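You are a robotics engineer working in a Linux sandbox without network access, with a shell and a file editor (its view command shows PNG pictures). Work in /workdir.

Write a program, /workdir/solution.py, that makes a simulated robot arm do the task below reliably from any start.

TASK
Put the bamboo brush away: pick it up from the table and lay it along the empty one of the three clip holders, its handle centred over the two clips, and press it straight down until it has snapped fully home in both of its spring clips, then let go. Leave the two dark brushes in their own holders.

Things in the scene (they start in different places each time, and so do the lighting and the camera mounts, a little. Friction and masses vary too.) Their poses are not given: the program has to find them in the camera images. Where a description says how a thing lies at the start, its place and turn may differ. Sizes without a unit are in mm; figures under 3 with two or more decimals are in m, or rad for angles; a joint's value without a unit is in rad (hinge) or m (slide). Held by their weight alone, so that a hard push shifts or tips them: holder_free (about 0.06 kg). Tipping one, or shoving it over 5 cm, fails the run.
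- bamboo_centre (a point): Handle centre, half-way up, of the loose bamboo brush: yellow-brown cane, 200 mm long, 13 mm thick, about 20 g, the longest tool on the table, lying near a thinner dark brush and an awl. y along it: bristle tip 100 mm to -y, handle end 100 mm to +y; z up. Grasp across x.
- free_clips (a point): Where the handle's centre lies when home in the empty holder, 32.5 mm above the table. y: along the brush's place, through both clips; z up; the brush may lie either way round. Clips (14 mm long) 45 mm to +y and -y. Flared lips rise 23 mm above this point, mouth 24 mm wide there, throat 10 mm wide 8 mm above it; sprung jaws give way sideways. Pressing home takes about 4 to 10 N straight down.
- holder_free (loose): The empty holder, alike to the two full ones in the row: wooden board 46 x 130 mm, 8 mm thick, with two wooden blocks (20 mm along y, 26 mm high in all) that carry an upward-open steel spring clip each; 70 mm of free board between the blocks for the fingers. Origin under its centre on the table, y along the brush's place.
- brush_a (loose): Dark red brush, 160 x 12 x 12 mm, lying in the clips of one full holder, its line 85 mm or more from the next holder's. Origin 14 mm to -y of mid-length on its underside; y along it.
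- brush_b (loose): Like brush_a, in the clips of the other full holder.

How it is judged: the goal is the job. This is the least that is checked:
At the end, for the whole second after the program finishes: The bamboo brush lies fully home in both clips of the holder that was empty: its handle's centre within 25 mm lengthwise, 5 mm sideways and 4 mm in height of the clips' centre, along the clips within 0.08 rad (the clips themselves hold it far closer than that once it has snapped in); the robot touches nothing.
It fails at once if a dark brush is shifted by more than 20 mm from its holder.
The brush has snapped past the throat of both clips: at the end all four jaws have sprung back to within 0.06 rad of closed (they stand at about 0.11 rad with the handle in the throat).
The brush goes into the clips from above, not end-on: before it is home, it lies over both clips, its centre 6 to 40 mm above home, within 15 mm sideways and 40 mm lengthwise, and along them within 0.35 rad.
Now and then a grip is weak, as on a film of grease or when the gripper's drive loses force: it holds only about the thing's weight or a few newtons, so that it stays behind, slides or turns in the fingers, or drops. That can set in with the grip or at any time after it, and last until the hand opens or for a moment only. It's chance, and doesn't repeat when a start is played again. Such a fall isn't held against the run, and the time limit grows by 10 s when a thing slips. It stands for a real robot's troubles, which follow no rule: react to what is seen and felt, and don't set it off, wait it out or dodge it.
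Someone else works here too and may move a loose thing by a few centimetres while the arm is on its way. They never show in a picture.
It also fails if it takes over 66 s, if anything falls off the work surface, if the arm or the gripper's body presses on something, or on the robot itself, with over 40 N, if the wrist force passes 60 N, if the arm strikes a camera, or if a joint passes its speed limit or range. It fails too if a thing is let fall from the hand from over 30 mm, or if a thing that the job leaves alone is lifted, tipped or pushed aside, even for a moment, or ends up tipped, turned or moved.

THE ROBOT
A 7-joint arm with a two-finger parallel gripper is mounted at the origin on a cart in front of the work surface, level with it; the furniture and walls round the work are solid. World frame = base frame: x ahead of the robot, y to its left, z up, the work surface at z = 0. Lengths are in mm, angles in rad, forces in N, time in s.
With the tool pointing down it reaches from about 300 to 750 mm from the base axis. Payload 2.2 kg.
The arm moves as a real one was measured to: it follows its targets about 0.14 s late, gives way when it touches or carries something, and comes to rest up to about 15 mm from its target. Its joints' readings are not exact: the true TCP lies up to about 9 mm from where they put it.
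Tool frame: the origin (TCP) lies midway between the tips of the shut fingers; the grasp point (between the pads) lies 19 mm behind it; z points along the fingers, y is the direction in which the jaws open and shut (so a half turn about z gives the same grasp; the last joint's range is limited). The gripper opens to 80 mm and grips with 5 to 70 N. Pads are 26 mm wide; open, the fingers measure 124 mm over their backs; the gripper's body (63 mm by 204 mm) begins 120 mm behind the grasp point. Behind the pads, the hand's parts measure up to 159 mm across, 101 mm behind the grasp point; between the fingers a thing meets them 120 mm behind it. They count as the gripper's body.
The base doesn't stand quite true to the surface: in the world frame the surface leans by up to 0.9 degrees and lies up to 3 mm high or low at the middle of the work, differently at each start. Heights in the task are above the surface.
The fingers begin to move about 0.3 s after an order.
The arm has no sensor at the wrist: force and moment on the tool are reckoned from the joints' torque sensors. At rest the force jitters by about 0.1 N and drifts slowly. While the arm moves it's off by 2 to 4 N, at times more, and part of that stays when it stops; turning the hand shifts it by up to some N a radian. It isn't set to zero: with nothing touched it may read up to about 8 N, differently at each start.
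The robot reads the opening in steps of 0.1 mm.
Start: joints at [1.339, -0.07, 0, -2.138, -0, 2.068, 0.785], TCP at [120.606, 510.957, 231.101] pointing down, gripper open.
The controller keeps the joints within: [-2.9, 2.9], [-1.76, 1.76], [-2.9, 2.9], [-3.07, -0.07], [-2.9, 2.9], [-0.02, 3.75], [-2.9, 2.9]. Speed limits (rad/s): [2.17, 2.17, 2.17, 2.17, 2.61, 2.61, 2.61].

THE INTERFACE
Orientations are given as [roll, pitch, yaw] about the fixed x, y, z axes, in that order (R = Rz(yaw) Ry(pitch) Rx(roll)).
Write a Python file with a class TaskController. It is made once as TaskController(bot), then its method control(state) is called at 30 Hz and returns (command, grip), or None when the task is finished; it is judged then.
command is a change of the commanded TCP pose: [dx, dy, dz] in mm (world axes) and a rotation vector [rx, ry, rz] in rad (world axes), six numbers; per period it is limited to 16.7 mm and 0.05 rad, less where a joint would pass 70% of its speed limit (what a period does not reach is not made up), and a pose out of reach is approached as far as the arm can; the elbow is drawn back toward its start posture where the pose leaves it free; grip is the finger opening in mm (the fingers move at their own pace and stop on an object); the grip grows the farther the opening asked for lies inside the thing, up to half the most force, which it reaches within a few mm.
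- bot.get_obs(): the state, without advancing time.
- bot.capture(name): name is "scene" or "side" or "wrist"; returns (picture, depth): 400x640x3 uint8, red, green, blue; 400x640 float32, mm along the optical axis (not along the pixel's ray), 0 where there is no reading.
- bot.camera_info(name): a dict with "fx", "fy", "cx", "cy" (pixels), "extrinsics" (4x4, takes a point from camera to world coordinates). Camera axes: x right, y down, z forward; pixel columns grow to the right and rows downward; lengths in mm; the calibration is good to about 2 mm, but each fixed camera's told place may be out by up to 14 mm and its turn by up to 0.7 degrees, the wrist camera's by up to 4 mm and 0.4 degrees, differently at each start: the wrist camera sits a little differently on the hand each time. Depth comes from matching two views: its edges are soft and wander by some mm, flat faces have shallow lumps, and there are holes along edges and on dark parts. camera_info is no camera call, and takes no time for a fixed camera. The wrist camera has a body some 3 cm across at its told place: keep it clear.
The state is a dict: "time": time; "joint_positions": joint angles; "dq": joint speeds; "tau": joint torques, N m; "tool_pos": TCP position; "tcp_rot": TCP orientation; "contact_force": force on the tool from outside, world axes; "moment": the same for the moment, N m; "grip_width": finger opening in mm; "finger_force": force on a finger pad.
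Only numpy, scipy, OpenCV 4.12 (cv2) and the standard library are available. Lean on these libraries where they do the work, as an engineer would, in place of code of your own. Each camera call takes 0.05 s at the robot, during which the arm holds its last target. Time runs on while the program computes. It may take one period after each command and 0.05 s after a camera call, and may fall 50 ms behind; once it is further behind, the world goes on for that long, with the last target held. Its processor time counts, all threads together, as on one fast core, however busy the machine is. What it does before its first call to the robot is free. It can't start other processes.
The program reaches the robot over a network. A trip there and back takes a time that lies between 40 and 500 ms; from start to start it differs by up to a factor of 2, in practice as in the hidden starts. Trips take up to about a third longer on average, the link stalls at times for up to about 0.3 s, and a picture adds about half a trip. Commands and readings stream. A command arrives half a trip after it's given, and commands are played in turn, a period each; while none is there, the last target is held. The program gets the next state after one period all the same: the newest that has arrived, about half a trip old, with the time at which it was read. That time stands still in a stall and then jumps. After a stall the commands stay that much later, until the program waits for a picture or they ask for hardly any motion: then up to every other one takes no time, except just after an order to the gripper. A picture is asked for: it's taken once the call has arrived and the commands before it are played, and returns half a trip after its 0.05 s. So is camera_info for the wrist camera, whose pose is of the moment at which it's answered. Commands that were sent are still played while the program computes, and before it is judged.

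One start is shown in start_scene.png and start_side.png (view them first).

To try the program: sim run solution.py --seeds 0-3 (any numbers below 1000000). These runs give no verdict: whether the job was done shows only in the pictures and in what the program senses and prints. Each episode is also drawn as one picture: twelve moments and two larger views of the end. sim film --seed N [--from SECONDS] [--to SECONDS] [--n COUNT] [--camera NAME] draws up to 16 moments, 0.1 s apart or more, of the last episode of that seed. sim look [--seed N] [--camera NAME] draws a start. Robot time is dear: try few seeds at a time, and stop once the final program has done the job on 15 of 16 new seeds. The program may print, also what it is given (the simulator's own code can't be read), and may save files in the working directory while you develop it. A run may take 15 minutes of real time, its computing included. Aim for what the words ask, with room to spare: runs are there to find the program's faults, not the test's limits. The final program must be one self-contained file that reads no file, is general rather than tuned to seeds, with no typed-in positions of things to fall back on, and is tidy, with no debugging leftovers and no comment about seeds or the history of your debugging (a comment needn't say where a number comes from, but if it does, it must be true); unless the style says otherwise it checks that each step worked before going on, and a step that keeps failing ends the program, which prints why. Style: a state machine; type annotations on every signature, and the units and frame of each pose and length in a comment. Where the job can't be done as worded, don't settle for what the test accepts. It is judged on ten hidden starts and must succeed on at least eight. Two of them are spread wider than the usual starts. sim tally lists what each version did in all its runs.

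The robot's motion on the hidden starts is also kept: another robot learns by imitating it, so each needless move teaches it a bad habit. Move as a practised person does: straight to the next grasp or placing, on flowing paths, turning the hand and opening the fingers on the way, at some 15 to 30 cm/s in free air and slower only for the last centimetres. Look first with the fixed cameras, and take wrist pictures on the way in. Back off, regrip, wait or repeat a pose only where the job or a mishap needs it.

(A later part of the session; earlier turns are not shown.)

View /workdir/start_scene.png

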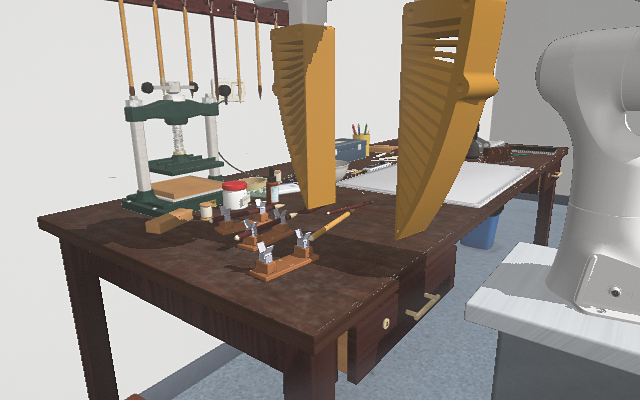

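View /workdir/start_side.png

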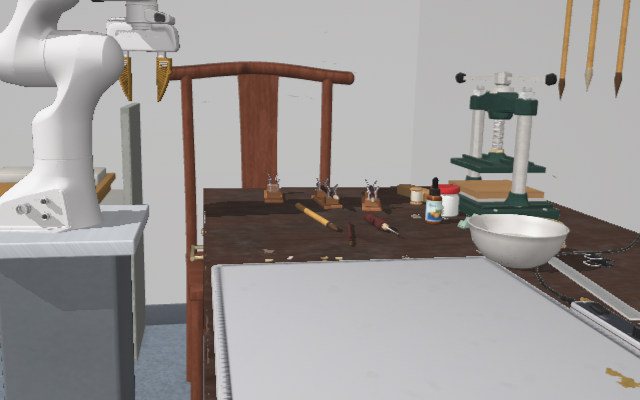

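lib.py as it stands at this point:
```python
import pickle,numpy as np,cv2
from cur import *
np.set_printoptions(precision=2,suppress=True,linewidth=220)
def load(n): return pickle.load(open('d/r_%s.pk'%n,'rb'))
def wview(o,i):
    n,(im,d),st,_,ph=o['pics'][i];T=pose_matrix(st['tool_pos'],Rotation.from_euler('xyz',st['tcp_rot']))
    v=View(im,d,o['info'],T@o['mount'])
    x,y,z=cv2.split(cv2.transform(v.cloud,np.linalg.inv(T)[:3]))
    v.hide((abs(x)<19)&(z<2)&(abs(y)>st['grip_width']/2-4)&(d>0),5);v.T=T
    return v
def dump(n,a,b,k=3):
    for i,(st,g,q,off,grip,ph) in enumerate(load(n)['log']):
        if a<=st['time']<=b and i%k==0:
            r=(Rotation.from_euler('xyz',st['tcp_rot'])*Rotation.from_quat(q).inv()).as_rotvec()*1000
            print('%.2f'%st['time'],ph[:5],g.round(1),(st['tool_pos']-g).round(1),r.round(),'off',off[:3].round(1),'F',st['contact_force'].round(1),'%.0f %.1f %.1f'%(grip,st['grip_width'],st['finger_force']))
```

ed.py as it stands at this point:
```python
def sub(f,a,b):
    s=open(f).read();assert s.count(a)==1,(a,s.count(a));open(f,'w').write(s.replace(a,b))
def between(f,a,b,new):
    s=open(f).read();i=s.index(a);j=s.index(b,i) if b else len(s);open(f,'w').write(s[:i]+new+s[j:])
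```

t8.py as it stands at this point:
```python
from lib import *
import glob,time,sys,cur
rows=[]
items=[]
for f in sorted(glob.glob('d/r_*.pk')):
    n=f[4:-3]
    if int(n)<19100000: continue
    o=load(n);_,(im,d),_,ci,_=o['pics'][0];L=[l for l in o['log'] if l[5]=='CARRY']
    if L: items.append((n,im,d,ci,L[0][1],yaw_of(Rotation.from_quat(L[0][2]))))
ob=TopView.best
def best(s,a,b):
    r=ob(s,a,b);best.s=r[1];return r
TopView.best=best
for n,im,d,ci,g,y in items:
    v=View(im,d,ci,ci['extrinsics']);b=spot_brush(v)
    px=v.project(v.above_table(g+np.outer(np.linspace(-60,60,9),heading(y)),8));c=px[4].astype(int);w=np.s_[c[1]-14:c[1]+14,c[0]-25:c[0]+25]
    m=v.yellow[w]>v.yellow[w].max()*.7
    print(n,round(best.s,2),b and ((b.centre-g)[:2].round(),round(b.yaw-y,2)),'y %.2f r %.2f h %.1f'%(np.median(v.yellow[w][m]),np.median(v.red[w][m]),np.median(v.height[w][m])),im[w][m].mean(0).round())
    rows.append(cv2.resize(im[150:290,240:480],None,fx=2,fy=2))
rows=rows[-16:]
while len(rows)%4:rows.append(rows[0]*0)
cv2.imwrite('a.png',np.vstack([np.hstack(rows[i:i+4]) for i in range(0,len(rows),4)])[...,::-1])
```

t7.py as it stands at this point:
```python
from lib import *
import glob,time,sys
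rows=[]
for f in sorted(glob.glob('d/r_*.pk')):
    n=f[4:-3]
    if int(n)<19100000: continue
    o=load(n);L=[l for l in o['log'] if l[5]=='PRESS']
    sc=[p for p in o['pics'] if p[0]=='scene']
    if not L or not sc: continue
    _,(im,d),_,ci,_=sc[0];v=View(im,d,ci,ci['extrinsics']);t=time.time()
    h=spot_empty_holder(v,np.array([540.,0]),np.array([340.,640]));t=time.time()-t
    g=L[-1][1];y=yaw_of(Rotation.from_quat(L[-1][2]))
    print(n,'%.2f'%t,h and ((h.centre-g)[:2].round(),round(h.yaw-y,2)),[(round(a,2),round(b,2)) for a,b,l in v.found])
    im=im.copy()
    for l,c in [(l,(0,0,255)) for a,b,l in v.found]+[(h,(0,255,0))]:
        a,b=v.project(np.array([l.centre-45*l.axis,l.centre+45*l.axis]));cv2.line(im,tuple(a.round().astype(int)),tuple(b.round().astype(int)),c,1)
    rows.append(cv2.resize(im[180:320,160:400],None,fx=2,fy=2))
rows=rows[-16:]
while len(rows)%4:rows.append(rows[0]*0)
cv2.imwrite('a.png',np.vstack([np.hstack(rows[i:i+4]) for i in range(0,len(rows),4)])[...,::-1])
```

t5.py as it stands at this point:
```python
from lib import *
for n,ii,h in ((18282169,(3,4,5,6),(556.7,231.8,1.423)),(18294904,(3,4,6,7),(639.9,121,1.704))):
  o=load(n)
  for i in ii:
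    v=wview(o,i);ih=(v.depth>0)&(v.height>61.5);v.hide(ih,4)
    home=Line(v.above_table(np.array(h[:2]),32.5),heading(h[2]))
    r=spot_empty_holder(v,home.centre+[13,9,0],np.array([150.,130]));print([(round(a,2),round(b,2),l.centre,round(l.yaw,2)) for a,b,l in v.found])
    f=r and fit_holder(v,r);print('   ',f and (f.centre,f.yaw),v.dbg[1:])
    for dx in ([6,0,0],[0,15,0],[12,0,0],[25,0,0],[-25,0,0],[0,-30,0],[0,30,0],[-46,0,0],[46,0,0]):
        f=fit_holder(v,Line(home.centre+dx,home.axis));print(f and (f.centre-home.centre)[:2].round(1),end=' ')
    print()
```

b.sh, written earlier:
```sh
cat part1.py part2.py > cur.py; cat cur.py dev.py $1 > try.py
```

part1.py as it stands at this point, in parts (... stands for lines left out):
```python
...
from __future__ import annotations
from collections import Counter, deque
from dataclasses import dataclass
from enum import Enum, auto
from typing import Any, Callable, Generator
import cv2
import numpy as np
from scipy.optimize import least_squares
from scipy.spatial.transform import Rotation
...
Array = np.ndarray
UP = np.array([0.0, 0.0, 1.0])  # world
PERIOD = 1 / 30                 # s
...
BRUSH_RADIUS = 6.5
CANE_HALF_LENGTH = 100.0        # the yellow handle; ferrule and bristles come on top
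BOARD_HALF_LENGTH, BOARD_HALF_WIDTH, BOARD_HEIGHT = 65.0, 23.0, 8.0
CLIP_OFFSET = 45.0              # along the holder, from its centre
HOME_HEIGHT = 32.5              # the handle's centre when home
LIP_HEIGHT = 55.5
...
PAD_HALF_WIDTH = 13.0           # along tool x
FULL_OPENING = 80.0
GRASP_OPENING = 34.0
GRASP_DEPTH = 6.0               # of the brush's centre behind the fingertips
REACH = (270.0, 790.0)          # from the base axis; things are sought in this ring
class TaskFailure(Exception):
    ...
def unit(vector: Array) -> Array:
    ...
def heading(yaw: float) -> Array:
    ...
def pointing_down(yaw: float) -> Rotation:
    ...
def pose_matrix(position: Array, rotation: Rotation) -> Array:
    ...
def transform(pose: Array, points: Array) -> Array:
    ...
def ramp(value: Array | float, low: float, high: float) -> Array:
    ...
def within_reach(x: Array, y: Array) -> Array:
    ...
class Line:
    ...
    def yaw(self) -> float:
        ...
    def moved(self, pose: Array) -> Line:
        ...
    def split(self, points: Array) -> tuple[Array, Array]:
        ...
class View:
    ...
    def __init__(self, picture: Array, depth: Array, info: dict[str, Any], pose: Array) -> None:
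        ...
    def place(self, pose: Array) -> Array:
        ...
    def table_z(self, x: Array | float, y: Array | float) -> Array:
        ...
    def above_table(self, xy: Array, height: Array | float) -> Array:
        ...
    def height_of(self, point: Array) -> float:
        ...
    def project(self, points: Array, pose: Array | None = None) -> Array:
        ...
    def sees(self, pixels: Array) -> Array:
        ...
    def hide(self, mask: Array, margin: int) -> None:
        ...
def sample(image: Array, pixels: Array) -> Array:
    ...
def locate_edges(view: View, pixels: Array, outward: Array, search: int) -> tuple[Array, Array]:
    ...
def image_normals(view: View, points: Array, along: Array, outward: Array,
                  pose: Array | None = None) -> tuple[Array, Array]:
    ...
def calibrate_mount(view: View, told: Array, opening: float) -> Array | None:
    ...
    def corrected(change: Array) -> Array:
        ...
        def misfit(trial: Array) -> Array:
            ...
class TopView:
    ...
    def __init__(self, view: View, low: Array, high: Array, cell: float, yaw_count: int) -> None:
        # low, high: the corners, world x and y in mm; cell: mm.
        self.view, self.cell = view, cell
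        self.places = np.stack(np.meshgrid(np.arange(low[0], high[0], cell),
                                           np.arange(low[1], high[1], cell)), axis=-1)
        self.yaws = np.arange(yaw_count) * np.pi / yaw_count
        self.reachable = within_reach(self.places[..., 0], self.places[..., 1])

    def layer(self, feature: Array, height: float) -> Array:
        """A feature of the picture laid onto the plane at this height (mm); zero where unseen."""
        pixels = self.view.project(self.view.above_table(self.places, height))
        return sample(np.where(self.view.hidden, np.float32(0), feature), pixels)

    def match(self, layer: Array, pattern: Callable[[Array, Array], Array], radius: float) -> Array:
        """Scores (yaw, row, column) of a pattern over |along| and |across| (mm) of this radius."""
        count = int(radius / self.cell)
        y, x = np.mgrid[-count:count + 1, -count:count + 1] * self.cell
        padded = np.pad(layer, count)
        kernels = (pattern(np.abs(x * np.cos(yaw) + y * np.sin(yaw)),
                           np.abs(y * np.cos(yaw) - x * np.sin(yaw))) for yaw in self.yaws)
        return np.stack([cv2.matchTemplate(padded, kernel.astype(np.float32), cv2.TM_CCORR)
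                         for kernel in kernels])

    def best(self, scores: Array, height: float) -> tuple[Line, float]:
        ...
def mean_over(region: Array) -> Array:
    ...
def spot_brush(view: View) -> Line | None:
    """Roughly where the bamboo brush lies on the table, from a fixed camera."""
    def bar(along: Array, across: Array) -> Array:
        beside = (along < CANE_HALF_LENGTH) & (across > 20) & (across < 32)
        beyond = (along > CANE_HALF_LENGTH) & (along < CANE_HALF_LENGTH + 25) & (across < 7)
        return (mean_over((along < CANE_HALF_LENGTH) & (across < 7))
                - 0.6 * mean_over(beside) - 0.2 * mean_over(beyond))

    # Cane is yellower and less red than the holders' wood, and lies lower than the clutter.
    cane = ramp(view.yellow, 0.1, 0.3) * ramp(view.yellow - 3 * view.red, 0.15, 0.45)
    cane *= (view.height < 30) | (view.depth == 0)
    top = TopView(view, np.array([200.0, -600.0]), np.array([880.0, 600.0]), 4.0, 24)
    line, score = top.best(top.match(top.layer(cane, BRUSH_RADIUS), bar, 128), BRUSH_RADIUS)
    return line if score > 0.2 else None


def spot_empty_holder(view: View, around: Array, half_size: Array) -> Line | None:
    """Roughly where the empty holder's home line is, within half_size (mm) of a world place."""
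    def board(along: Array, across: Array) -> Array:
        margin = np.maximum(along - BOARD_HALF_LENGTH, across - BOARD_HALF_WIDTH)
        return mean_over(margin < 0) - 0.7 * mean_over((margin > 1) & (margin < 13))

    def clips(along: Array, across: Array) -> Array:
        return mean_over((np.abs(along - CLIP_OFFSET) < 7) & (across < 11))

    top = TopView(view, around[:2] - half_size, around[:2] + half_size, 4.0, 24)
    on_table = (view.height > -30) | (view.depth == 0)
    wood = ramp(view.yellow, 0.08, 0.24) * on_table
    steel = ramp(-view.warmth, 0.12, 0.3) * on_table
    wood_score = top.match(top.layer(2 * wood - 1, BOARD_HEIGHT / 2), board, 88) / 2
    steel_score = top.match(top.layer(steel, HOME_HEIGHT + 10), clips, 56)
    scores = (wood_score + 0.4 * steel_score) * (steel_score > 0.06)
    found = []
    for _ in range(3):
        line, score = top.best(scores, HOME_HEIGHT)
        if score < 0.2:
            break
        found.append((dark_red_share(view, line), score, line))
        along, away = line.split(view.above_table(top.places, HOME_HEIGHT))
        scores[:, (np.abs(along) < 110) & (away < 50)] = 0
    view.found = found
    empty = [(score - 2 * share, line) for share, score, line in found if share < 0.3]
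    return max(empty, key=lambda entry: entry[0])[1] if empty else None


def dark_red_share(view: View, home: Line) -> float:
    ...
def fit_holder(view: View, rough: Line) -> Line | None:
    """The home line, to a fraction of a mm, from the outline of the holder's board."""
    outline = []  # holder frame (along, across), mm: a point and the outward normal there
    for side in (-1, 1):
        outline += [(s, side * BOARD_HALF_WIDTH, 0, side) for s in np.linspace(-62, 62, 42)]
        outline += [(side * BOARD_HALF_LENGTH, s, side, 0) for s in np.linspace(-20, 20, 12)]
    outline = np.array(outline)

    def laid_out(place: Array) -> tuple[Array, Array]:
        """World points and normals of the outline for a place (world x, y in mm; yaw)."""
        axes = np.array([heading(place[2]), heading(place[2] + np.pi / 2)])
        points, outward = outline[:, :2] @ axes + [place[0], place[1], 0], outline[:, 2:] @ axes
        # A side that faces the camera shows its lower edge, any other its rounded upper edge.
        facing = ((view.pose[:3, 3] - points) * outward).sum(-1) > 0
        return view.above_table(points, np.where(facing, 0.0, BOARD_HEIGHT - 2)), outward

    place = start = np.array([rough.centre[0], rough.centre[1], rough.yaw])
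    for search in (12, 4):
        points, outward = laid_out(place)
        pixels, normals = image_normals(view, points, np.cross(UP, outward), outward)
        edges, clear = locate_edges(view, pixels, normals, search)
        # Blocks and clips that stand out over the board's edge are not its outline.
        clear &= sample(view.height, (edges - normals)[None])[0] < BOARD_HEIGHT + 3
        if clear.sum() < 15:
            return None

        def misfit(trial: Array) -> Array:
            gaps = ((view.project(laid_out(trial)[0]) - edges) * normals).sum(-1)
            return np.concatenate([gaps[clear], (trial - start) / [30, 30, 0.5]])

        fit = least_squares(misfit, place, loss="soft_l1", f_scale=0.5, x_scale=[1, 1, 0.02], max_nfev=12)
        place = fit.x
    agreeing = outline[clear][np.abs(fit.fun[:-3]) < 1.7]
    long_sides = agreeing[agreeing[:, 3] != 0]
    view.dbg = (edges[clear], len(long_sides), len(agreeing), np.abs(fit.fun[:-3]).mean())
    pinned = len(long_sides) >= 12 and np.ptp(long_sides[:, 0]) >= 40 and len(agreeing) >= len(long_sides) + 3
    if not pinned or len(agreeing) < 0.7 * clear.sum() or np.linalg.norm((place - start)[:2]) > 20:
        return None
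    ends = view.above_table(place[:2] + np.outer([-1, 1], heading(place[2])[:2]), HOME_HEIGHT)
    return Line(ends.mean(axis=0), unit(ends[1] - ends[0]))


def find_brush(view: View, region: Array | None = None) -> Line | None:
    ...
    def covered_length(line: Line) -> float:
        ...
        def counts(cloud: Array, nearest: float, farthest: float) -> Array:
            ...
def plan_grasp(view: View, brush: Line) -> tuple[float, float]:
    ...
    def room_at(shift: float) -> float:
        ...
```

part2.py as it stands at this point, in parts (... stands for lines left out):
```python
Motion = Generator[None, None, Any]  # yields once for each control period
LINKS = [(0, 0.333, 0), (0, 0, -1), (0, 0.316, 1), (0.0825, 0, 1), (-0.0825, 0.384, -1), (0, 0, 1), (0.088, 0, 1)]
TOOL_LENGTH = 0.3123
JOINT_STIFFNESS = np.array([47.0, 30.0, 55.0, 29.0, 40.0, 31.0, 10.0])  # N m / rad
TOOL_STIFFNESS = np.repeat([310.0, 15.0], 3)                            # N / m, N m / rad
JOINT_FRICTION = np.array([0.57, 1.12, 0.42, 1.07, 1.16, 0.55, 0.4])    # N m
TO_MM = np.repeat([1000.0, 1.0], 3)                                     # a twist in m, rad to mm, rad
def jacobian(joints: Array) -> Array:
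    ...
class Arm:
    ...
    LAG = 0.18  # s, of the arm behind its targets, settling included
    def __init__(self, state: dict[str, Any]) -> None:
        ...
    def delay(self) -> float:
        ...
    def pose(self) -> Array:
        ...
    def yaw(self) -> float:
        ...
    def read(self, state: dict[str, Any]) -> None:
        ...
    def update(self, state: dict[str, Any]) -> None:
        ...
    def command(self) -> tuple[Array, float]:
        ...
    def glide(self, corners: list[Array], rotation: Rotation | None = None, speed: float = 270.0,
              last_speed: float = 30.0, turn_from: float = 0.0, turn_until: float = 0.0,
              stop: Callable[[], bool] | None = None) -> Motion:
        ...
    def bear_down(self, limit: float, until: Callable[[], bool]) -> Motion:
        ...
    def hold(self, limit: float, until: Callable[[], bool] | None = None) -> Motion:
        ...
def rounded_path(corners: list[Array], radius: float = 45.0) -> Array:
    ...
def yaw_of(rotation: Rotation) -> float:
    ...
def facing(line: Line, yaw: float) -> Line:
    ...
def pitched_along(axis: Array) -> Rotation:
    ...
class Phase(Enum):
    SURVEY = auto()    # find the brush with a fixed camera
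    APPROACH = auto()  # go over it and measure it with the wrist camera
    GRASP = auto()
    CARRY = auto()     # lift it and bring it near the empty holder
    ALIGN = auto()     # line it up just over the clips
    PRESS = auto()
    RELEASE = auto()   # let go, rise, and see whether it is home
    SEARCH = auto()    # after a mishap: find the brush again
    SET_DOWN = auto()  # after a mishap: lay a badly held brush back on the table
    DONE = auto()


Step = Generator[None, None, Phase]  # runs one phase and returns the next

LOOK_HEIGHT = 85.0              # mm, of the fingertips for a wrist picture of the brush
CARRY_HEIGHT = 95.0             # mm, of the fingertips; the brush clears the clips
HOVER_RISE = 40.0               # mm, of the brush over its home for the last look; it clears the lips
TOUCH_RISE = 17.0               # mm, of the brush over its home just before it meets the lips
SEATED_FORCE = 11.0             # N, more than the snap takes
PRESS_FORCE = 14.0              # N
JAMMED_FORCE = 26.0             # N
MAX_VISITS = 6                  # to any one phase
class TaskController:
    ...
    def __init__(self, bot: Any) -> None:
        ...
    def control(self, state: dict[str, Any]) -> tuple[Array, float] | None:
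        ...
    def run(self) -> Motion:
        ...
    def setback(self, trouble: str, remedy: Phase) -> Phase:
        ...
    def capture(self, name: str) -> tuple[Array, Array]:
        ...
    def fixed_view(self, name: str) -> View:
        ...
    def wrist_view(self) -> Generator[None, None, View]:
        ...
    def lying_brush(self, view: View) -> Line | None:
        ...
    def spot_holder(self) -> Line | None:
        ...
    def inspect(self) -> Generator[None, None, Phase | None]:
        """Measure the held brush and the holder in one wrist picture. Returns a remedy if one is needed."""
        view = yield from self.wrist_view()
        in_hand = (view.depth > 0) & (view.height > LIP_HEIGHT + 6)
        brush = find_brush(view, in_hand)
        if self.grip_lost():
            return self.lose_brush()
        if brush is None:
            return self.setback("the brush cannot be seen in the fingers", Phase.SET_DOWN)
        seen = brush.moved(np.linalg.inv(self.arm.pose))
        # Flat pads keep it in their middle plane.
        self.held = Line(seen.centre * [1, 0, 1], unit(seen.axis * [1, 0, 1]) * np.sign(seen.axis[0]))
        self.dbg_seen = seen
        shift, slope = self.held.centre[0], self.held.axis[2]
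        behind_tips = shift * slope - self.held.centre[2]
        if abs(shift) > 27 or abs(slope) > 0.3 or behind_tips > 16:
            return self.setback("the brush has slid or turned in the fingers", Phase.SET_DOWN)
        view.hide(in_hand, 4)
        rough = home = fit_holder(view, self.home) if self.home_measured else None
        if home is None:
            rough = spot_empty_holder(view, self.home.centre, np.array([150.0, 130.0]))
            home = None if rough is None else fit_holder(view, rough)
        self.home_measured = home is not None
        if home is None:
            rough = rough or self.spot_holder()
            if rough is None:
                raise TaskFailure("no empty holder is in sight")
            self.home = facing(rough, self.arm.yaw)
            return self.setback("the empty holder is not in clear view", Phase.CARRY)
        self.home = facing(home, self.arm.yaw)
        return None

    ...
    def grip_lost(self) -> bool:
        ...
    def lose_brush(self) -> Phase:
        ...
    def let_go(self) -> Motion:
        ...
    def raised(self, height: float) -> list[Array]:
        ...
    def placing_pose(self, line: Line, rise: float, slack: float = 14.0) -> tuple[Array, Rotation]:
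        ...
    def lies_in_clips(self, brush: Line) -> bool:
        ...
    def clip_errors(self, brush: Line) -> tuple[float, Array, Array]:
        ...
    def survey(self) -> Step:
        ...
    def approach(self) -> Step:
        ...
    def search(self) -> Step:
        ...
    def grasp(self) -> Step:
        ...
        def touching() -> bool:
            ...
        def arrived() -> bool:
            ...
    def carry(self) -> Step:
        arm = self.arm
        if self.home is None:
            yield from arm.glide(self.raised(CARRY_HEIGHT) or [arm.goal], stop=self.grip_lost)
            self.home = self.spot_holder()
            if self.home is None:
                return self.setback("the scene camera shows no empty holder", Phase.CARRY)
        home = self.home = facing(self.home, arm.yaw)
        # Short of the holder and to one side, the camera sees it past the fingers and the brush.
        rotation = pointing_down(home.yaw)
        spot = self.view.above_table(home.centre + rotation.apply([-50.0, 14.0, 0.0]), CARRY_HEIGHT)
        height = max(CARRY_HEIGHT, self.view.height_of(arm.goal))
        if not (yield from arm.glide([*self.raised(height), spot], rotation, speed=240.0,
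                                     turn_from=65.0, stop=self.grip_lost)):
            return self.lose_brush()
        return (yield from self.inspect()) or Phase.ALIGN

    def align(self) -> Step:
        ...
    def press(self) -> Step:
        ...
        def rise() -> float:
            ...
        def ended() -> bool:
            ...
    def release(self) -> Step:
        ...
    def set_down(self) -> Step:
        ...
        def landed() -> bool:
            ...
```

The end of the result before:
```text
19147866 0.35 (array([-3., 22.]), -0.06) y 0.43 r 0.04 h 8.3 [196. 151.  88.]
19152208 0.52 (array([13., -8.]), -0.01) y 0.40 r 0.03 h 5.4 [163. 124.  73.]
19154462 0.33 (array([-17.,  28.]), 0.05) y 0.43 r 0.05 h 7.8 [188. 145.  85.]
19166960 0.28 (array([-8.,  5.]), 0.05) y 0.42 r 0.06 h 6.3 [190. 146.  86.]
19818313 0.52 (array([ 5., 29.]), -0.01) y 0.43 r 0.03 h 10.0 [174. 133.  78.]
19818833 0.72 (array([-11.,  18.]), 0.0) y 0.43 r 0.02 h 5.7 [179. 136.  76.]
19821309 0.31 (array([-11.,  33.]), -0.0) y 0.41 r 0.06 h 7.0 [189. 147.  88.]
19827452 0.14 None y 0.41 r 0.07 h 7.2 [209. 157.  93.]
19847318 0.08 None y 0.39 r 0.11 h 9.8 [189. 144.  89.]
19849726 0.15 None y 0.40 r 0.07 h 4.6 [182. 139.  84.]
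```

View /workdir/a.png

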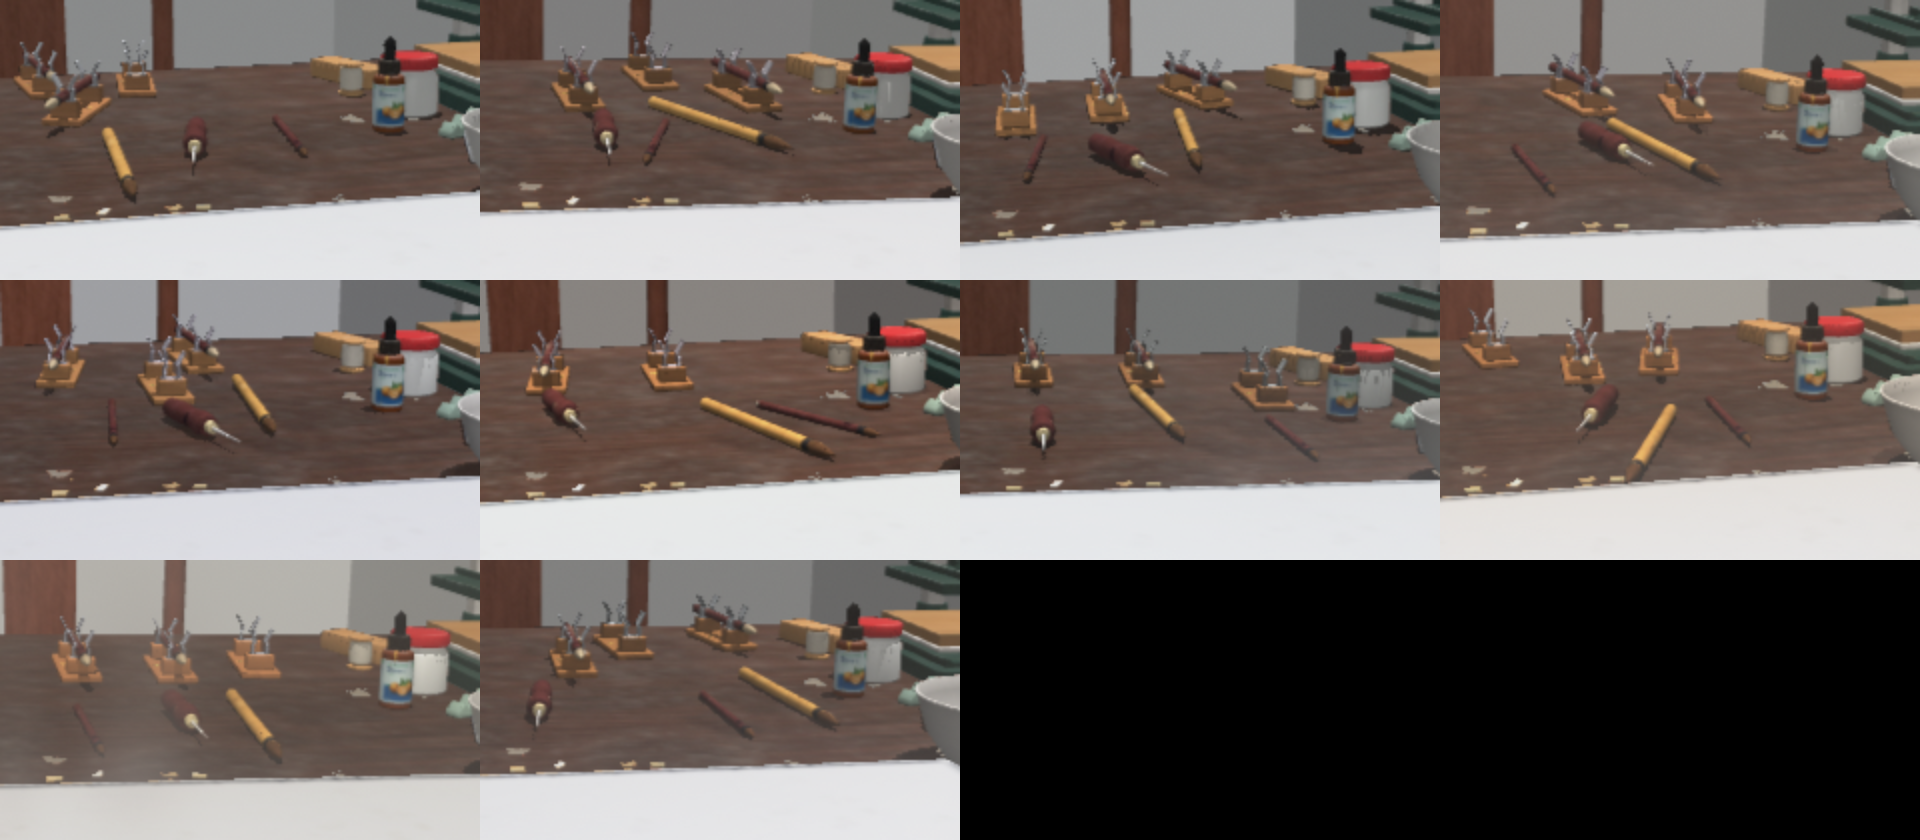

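```bash
cd /workdir; cat > t9.py <<'E'
from lib import *
import glob
for f in sorted(glob.glob('d/r_*.pk')):
    n=f[4:-3]
    if int(n)<19100000: continue
    o=load(n);_,(im,d),_,ci,_=o['pics'][0];v=View(im,d,ci,ci['extrinsics'])
    h=cv2.cvtColor(im.astype('f4'),cv2.COLOR_RGB2HSV)[...,0];s=''
    for ph,i,hw in (('CARRY',0,22),('PRESS',-1,14)):
        g=[l for l in o['log'] if l[5]==ph][i][1];c=v.project(v.above_table(g,8)).astype(int);w=np.s_[c[1]-8:c[1]+8,c[0]-hw:c[0]+hw];m=v.yellow[w]>.22
        s+=' %s %s'%(ph,np.percentile(h[w][m],[10,50,90]).round(1))
    print(n,s,'table',np.median(h[215:240,250:400]).round(1))
E
python3 t9.py
```

```text
19147866  CARRY [33.  34.9 35.9] PRESS [25.3 25.9 26.9] table 18.5
19152208  CARRY [32.9 34.  35.1] PRESS [26.3 27.1 28.3] table 17.5
19154462  CARRY [33.3 34.7 35.4] PRESS [27.1 27.9 28.5] table 18.0
19166960  CARRY [32.2 33.7 35.9] PRESS [25.1 25.8 26.2] table 18.8
19818313  CARRY [32.6 34.1 35.3] PRESS [26.3 27.3 28.1] table 15.7
19818833  CARRY [31.7 33.2 37.4] PRESS [25.2 26.  26.9] table 18.3
19821309  CARRY [32.7 34.6 36.8] PRESS [25.2 25.7 26.9] table 18.0
19827452  CARRY [31.2 32.5 35. ] PRESS [24.6 25.5 26.2] table 18.9
19847318  CARRY [31.5 32.9 33.6] PRESS [24.1 24.6 25.4] table 20.0
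19849726  CARRY [31.9 33.1 34.5] PRESS [25.7 26.4 27.3] table 16.8
```

```bash
cd /workdir; python3 - <<'E'
from ed import *
f='part1.py'
sub(f,'''    # Cane is yellower and less red than the holders' wood, and lies lower than the clutter.
    cane = ramp(view.yellow, 0.1, 0.3) * ramp(view.yellow - 3 * view.red, 0.15, 0.45)
''','''    # Cane has a yellower hue than the holders' wood, and lies lower than the clutter.
    hue = cv2.cvtColor(view.picture.astype(np.float32), cv2.COLOR_RGB2HSV)[..., 0]  # degrees
    cane = ramp(view.yellow, 0.08, 0.25) * ramp(hue, 27.5, 31.0)
''')
sub(f,'''    top = TopView(view, around[:2] - half_size''','''    def blocks(along: Array, across: Array) -> Array:
        return mean_over((np.abs(along - CLIP_OFFSET) < 10) & (across < 15))

    top = TopView(view, around[:2] - half_size''')
sub(f,'''    wood_score = top.match(top.layer(2 * wood - 1, BOARD_HEIGHT / 2), board, 88) / 2
''','''    # Anything pale that is wider than a clip is not one.
    width = int(36 * view.focal[0] / np.linalg.norm(view.above_table(around, 0.0) - view.pose[:3, 3]))
    steel -= cv2.morphologyEx(steel, cv2.MORPH_OPEN, np.ones((width, width), np.uint8))
    wood_score = top.match(top.layer(2 * wood - 1, BOARD_HEIGHT / 2), board, 88) / 2
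    wood_score += 0.2 * top.match(top.layer(wood, 2 * BOARD_HEIGHT), blocks, 60)
''')
sub(f,"return line if score > 0.2 else None","return line if score > 0.25 else None")
f='part2.py'
sub(f,"CARRY_HEIGHT = 95.0             # mm, of the fingertips; the brush clears the clips","CARRY_HEIGHT = 110.0            # mm, of the fingertips; the brush clears the clips and the bottles")
E
sh b.sh; python3 t8.py; python3 t7.py; python3 t5.py 2>&1 | grep '^\[(' ; sed -i 's/told=None/raise SystemExit/' t1.py; python3 t1.py; python3 t7.py >/dev/null
```

View /workdir/a.png

```text
19147866 0.76 (array([-3., 26.]), -0.06) y 0.43 r 0.04 h 8.3 [196. 151.  88.]
19152208 0.94 (array([13., -8.]), -0.01) y 0.40 r 0.03 h 5.4 [163. 124.  73.]
19154462 0.8 (array([-13.,  36.]), 0.05) y 0.43 r 0.05 h 7.8 [188. 145.  85.]
19166960 0.92 (array([-12.,   5.]), 0.05) y 0.42 r 0.06 h 6.3 [190. 146.  86.]
19818313 0.91 (array([ 5., 29.]), -0.01) y 0.43 r 0.03 h 10.0 [174. 133.  78.]
19818833 0.96 (array([-15.,   6.]), 0.0) y 0.43 r 0.02 h 5.7 [179. 136.  76.]
19821309 0.95 (array([-11.,  37.]), -0.0) y 0.41 r 0.06 h 7.0 [189. 147.  88.]
19827452 0.83 (array([-2., -4.]), 0.03) y 0.41 r 0.07 h 7.2 [209. 157.  93.]
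19847318 0.8 (array([-6., 28.]), 0.07) y 0.39 r 0.11 h 9.8 [189. 144.  89.]
19849726 0.95 (array([ 6., 39.]), 0.03) y 0.40 r 0.07 h 4.6 [182. 139.  84.]
19147866 0.30 (array([-14.,  -5.]), 0.02) [(0.92, 1.06), (0.0, 1.06), (1.41, 0.88)]
19152208 0.12 (array([-4., 13.]), -0.03) [(0.0, 1.14), (1.49, 1.1), (1.78, 0.82)]
19154462 0.12 (array([-14.,   9.]), -0.0) [(0.0, 1.17), (1.93, 1.12), (1.7, 1.08)]
19166960 0.13 (array([-8.,  8.]), -0.0) [(0.0, 1.18), (0.89, 1.06), (1.39, 1.02)]
19818313 0.13 (array([ 6., 15.]), 0.05) [(1.55, 1.16), (1.42, 1.15), (0.0, 1.02)]
19818833 0.12 (array([ 1., 12.]), 0.07) [(1.17, 1.16), (1.68, 1.13), (0.0, 1.11)]
19821309 0.12 (array([-11., -49.]), 0.88) [(1.42, 1.05), (1.57, 0.96), (0.0, 0.78)]
19827452 0.13 (array([ 4., -2.]), 0.05) [(0.0, 1.11), (1.56, 0.87), (0.0, 0.75)]
19847318 0.14 (array([-8.,  9.]), 0.11) [(0.76, 1.1), (0.0, 1.02), (0.74, 0.86)]
19849726 0.15 (array([-19.,  12.]), 0.05) [(1.65, 1.15), (0.0, 1.14), (1.79, 1.09)]
[(0.87, 0.71, array([447.7, 254.8,  39. ]), 1.57), (0.0, 0.61, array([555.7 , 234.8 ,  39.78]), 1.44), (0.0, 0.27, array([499.7 , 206.8 ,  39.08]), 0.0)]
[(0.94, 0.83, array([443.7 , 254.8 ,  39.51]), 1.57), (0.0, 0.35, array([559.7, 234.8,  40.6]), 1.57), (0.0, 0.3, array([495.7 , 226.8 ,  39.83]), 0.26)]
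[(0.0, 0.99, array([559.7 , 242.8 ,  41.06]), 1.44), (0.84, 0.55, array([447.7 , 258.8 ,  39.91]), 1.57), (0.0, 0.38, array([499.7 , 206.8 ,  40.02]), 3.01)]
[(0.94, 0.8, array([443.7 , 254.8 ,  39.07]), 1.57), (0.0, 0.33, array([555.7 , 234.8 ,  39.98]), 1.44), (0.0, 0.24, array([495.7 , 226.8 ,  39.33]), 0.26)]
[(0.86, 0.75, array([726.9 , 156.  ,  33.64]), 1.57), (0.0, 0.54, array([638.9 , 128.  ,  34.19]), 1.7)]
[(0.98, 0.78, array([726.9 , 156.  ,  34.14]), 1.57), (0.0, 0.36, array([670.9 , 128.  ,  34.46]), 0.0)]
side 0.019414424896240234 0.04679417610168457 Line(centre=array([620.   ,   4.   ,  14.383]), axis=array([0.131, 0.991, 0.   ]))
0.13616418838500977 [(0.0, 1.17, array([432., 116.,  20.])), (1.7, 1.08, array([668., 196.,  23.])), (1.79, 0.94, array([544., 156.,  21.]))]
side 0.018929481506347656 0.052724361419677734 Line(centre=array([528.   , -76.   ,  -3.539]), axis=array([-0.131,  0.991,  0.   ]))
0.12912249565124512 [(1.16, 1.11, array([452., 156.,  25.])), (0.0, 1.1, array([636., 132.,  23.])), (2.29, 0.95, array([728., 168.,  22.]))]
side 0.009995698928833008 0.041876792907714844 Line(centre=array([ 460.   , -116.   ,    4.161]), axis=array([0.131, 0.991, 0.   ]))
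0.12230324745178223 [(0.0, 1.05, array([544., 228.,  36.])), (0.82, 1.04, array([420., 252.,  37.])), (1.27, 0.87, array([444.,  84.,  34.]))]
side 0.012967586517333984 0.052549123764038086 Line(centre=array([608.   , -24.   ,  -7.128]), axis=array([-0.383,  0.924,  0.   ]))
0.11241006851196289 [(0.0, 1.15, array([596., 212.,  33.])), (1.46, 1.12, array([484., 108.,  31.])), (1.69, 0.82, array([680.,  92.,  34.]))]
side 0.008312702178955078 0.04286026954650879 Line(centre=array([588.   , -56.   ,   8.842]), axis=array([-0.259,  0.966,  0.   ]))
0.10666489601135254 [(0.0, 1.17, array([352., 236.,  42.])), (0.84, 1.02, array([552., 168.,  40.])), (1.33, 0.98, array([672., 124.,  38.]))]
side 0.01447439193725586 0.047319889068603516 Line(centre=array([ 604.   , -136.   ,   14.085]), axis=array([-0.259,  0.966,  0.   ]))
0.09381222724914551 [(1.17, 1.14, array([332., 164.,  37.])), (1.74, 1.14, array([452., 136.,  37.])), (0.0, 1.12, array([588., 124.,  36.]))]
```

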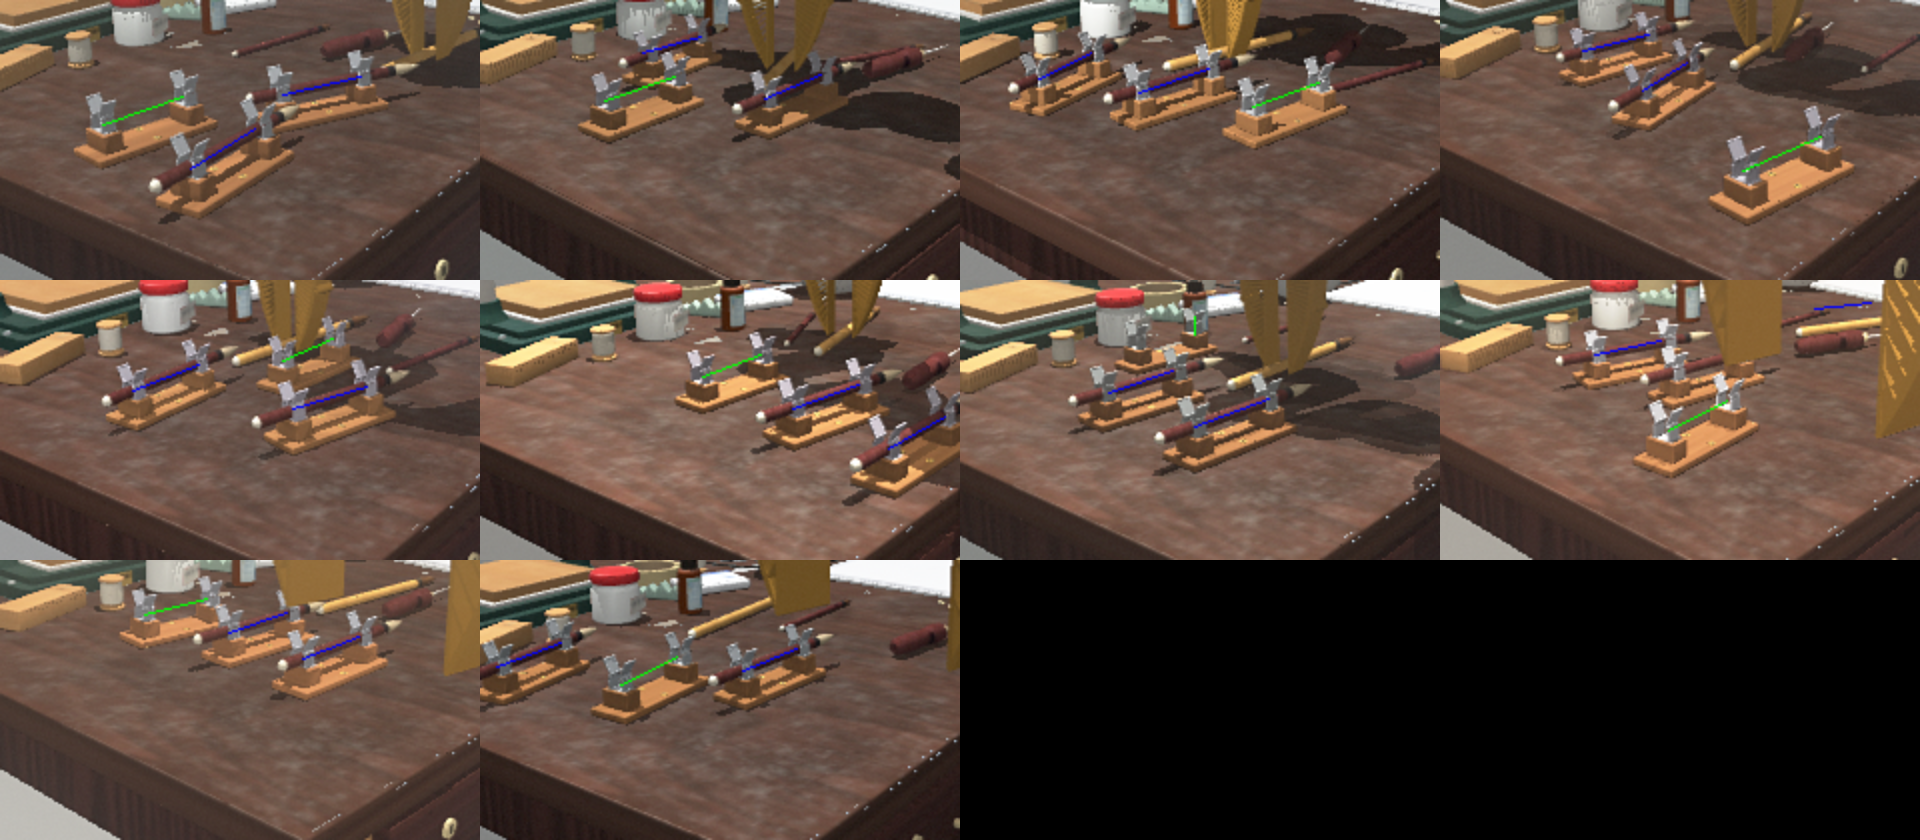

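```bash
cd /workdir; python3 - <<'E'
from ed import *
f='part1.py'
between(f,"    def layer(self","    def match(",'''    def layer(self, feature: Array, height: float, unseen: float = 0.0) -> Array:
        """A feature of the picture laid onto the plane at this height (mm)."""
        pixels = self.view.project(self.view.above_table(self.places, height))
        return sample(np.where(self.view.hidden, np.float32(0), feature - unseen), pixels) + unseen

    def at_both_ends(self, layer: Array, distance: float, size: float) -> Array:
        """Scores (yaw, row, column): the lesser of the layer's means over two patches (mm) fore and aft."""
        means = cv2.blur(layer, (round(size / self.cell),) * 2)
        shifts = [np.column_stack([np.eye(2), heading(yaw)[:2] * distance / self.cell]) for yaw in self.yaws]
        return np.stack([np.minimum(*(cv2.warpAffine(means, shift * [1, 1, side], means.shape[::-1])
                                      for side in (-1, 1))) for shift in shifts])

''')
between(f,"def spot_empty_holder","    found = []",'''def spot_empty_holder(view: View, around: Array, half_size: Array, yaw: float | None = None) -> Line | None:
    """Roughly where the empty holder's home line is, within half_size (mm) of a world place.

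    yaw: which way it is expected to lie, if that is known.
    """
    def board(along: Array, across: Array) -> Array:
        margin = np.maximum(along - BOARD_HALF_LENGTH, across - BOARD_HALF_WIDTH)
        return mean_over(margin < 0) - 0.7 * mean_over((margin > 1) & (margin < 13))

    on_table = (view.height > -30) | (view.depth == 0)
    wood = ramp(view.yellow, 0.08, 0.24) * on_table
    steel = ramp(-view.warmth, 0.12, 0.3) * on_table
    top = TopView(view, around[:2] - half_size, around[:2] + half_size, 4.0, 24)
    boards = top.match(top.layer(wood, BOARD_HEIGHT / 2, unseen=0.5), board, 88)
    blocks = top.at_both_ends(top.layer(wood, 2 * BOARD_HEIGHT, unseen=0.5), CLIP_OFFSET, 28)
    clips = top.at_both_ends(top.layer(steel, HOME_HEIGHT + 8, unseen=0.3), CLIP_OFFSET, 20)
    scores = (boards + 0.3 * blocks + 0.4 * np.minimum(clips, 0.6)) * (clips > 0.04)
    if yaw is not None:
        scores -= 0.2 * np.sin(top.yaws - yaw)[:, None, None] ** 2
''')
sub(f,"        if score < 0.2:","        if score < 0.55:")
f='part2.py'
sub(f,"np.array([150.0, 130.0]))","np.array([200.0, 170.0]), self.home.yaw)")
sub(f,"[-50.0, 14.0, 0.0]","[-55.0, 12.0, 0.0]")
E
sh b.sh; cat > t10.py <<'E'
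from lib import *
import glob,time
for f in sorted(glob.glob('d/r_*.pk')):
    n=f[4:-3]
    if int(n)<19100000: continue
    o=load(n);L=[l for l in o['log'] if l[5]=='PRESS']
    if not L: continue
    g=L[-1][1];y=yaw_of(Rotation.from_quat(L[-1][2]))
    for i,p in enumerate(o['pics']):
        if p[0]!='wrist' or p[4] not in('CARRY','ALIGN'):continue
        v=wview(o,i);v.hide((v.depth>0)&(v.height>61.5),4);t=time.time()
        r=spot_empty_holder(v,g+[15,-20,0],np.array([200.,170]),y+.1);h=r and fit_holder(v,r)
        print(n,p[4],'%.2f'%(time.time()-t),r and ((r.centre-g)[:2].round(),round(r.yaw-y,2)),h and (h.centre-g)[:2].round(1),[(round(a,2),round(b,2)) for a,b,l in v.found])
E
python3 t10.py; python3 t1.py | grep -v side; python3 t7.py
```

```text
19147866 CARRY 0.07 (array([-1.,  2.]), 0.02) [-1.4 -0.6] [(0.0, 0.9), (0.86, 0.87), (0.04, 0.66)]
19147866 ALIGN 0.06 (array([-1.,  6.]), 0.02) [-0.1 -0.8] [(0.9, 1.01), (0.0, 0.68), (0.0, 0.56)]
19152208 CARRY 0.07 (array([-1., -2.]), -0.03) [ 0.3 -1.5] [(1.02, 0.83), (0.0, 0.8), (0.0, 0.58)]
19152208 ALIGN 0.07 (array([-1.,  6.]), -0.03) [ 0.1 -1. ] [(1.24, 0.8), (0.0, 0.67), (0.0, 0.55)]
19154462 CARRY 0.07 (array([-1., -2.]), -0.0) [-0.7 -6.6] [(0.97, 1.02), (0.0, 0.87)]
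19154462 CARRY 0.06 (array([-1., -6.]), -0.0) [-0.7 -6.9] [(0.0, 0.92), (0.9, 0.87)]
19154462 ALIGN 0.06 (array([-1.,  2.]), -0.0) [-0.8 -6.3] [(1.02, 1.1), (0.0, 0.67), (0.0, 0.55)]
19166960 CARRY 0.05 (array([-1.,  2.]), -0.0) [ 0.7 -0.1] [(1.31, 1.13), (0.0, 0.82)]
19166960 ALIGN 0.05 (array([-1.,  2.]), -0.0) [0.1 1. ] [(0.52, 1.04), (0.0, 0.72)]
19818313 CARRY 0.05 (array([-1., -2.]), 0.05) [-0.3 -1.9] [(0.0, 0.98), (0.9, 0.73)]
19818313 ALIGN 0.05 (array([-1., -2.]), 0.05) [-0.1 -1.6] [(0.83, 0.76), (0.0, 0.69), (0.0, 0.56)]
19818833 CARRY 0.06 (array([-1., -2.]), 0.07) [-0.2 -2.2] [(0.89, 1.01), (0.0, 0.95)]
19818833 ALIGN 0.06 (array([-1., -2.]), 0.07) [-0.1 -1.4] [(0.87, 0.95), (0.0, 0.68), (0.0, 0.56)]
19821309 CARRY 0.06 (array([-1., -2.]), 0.09) [ 0.9 -3.5] [(0.0, 1.06), (0.0, 0.65)]
19821309 ALIGN 0.06 (array([-1.,  6.]), -0.04) [-0.3 -3. ] [(0.0, 0.7), (0.0, 0.56)]
19827452 CARRY 0.06 (array([-1., -2.]), 0.05) [ 0.7 -3.8] [(0.0, 0.91), (1.23, 0.84), (0.0, 0.56)]
19827452 ALIGN 0.06 (array([-1.,  6.]), 0.05) [ 0.2 -2.5] [(1.34, 0.82), (0.0, 0.71), (0.0, 0.56)]
19847318 CARRY 0.06 (array([-1., -2.]), -0.02) [-0.3 -2.7] [(0.92, 0.87), (0.0, 0.86)]
19847318 ALIGN 0.07 (array([-1.,  6.]), -0.02) [-0.2 -2.3] [(0.9, 0.85), (0.0, 0.69)]
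19849726 CARRY 0.06 (array([-1.,  2.]), 0.05) [ 0.3 -2.1] [(0.94, 1.17), (0.0, 0.83), (0.75, 0.75)]
19849726 ALIGN 0.07 (array([-1., 10.]), 0.05) None [(0.97, 1.21), (0.0, 0.7), (1.04, 0.58)]
0.12091445922851562 [(0.0, 1.27, array([432., 116.,  20.])), (1.7, 1.22, array([668., 196.,  23.])), (1.69, 0.95, array([544., 164.,  21.]))]
0.10667896270751953 [(1.16, 1.3, array([452., 156.,  25.])), (0.0, 1.24, array([636., 132.,  23.])), (2.28, 1.11, array([732., 168.,  22.]))]
0.09369468688964844 [(0.82, 1.19, array([420., 252.,  37.])), (0.0, 1.12, array([544., 228.,  36.])), (1.31, 0.91, array([440.,  80.,  34.]))]
0.09310317039489746 [(1.46, 1.24, array([484., 108.,  31.])), (0.0, 1.22, array([592., 212.,  32.])), (0.58, 0.98, array([644., 144.,  34.]))]
0.09265923500061035 [(0.0, 1.27, array([352., 236.,  42.])), (0.84, 1.21, array([552., 168.,  40.])), (1.33, 1.06, array([672., 124.,  38.]))]
0.10673308372497559 [(1.17, 1.34, array([332., 164.,  37.])), (1.65, 1.24, array([448., 140.,  37.])), (0.0, 1.21, array([588., 124.,  36.]))]
19147866 0.16 (array([-14.,  -5.]), 0.02) [(0.92, 1.21), (0.0, 1.13), (0.0, 1.1)]
19152208 0.14 (array([-8., 13.]), -0.03) [(1.38, 1.24), (0.0, 1.22), (0.58, 1.0)]
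19154462 0.11 (array([-14.,   9.]), -0.0) [(0.0, 1.27), (1.93, 1.23), (1.7, 1.22)]
19166960 0.11 (array([-12.,   8.]), -0.0) [(0.0, 1.29), (0.89, 1.25), (1.39, 1.11)]
19818313 0.12 (array([ 6., 15.]), 0.05) [(1.33, 1.24), (1.55, 1.24), (0.0, 1.15)]
19818833 0.12 (array([ 1., 12.]), 0.07) [(1.17, 1.34), (1.68, 1.24), (0.0, 1.21)]
19821309 0.11 (array([-19.,   7.]), -0.04) [(1.32, 1.14), (1.57, 1.05), (0.0, 0.87)]
19827452 0.11 (array([ 4., -2.]), 0.05) [(0.0, 1.25), (1.56, 0.92), (0.0, 0.76)]
19847318 0.11 (array([-8.,  9.]), 0.11) [(0.76, 1.21), (0.0, 1.09), (0.74, 1.0)]
19849726 0.11 (array([-19.,  12.]), 0.05) [(1.65, 1.26), (0.0, 1.26), (1.79, 1.22)]
```

```bash
cd /workdir; sed -i 's/for search in (12, 4):/for search in (16, 4):/; s/if score < 0.55:/if score < 0.6:/' part1.py; sh b.sh; python3 t10.py | awk '/None/'; python3 - <<'E'
from lib import *
o=load(19147866);_,(im,d),_,ci,_=o['pics'][2];v=View(im,d,ci,ci['extrinsics']);spot_empty_holder(v,np.array([540.,0]),np.array([340.,640]));print(v.found)
im=im.copy()
for a,b,l in v.found:
    a,b=v.project(np.array([l.centre-45*l.axis,l.centre+45*l.axis]));cv2.line(im,tuple(a.round().astype(int)),tuple(b.round().astype(int)),(0,255,0),1)
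w=(ramp(v.yellow,.08,.24)*255).astype('u1');s=(ramp(-v.warmth,.12,.3)*255).astype('u1')
cv2.imwrite('a.png',cv2.resize(np.hstack([im[...,::-1],cv2.merge([s,w,w])]),None,fx=1.5,fy=1.5))
E
```

View /workdir/a.png

```text
[(0.9217046580773042, 1.2079954147338867, Line(centre=array([420.  , 252.  ,  36.53]), axis=array([-0.13,  0.99,  0.  ]))), (0.0, 1.1305317878723145, Line(centre=array([544.  , 228.  ,  35.57]), axis=array([0.13, 0.99, 0.  ]))), (0.0, 1.096331238746643, Line(centre=array([ 600.  , -336.  ,   26.45]), axis=array([-0.5 ,  0.87,  0.  ])))]
```

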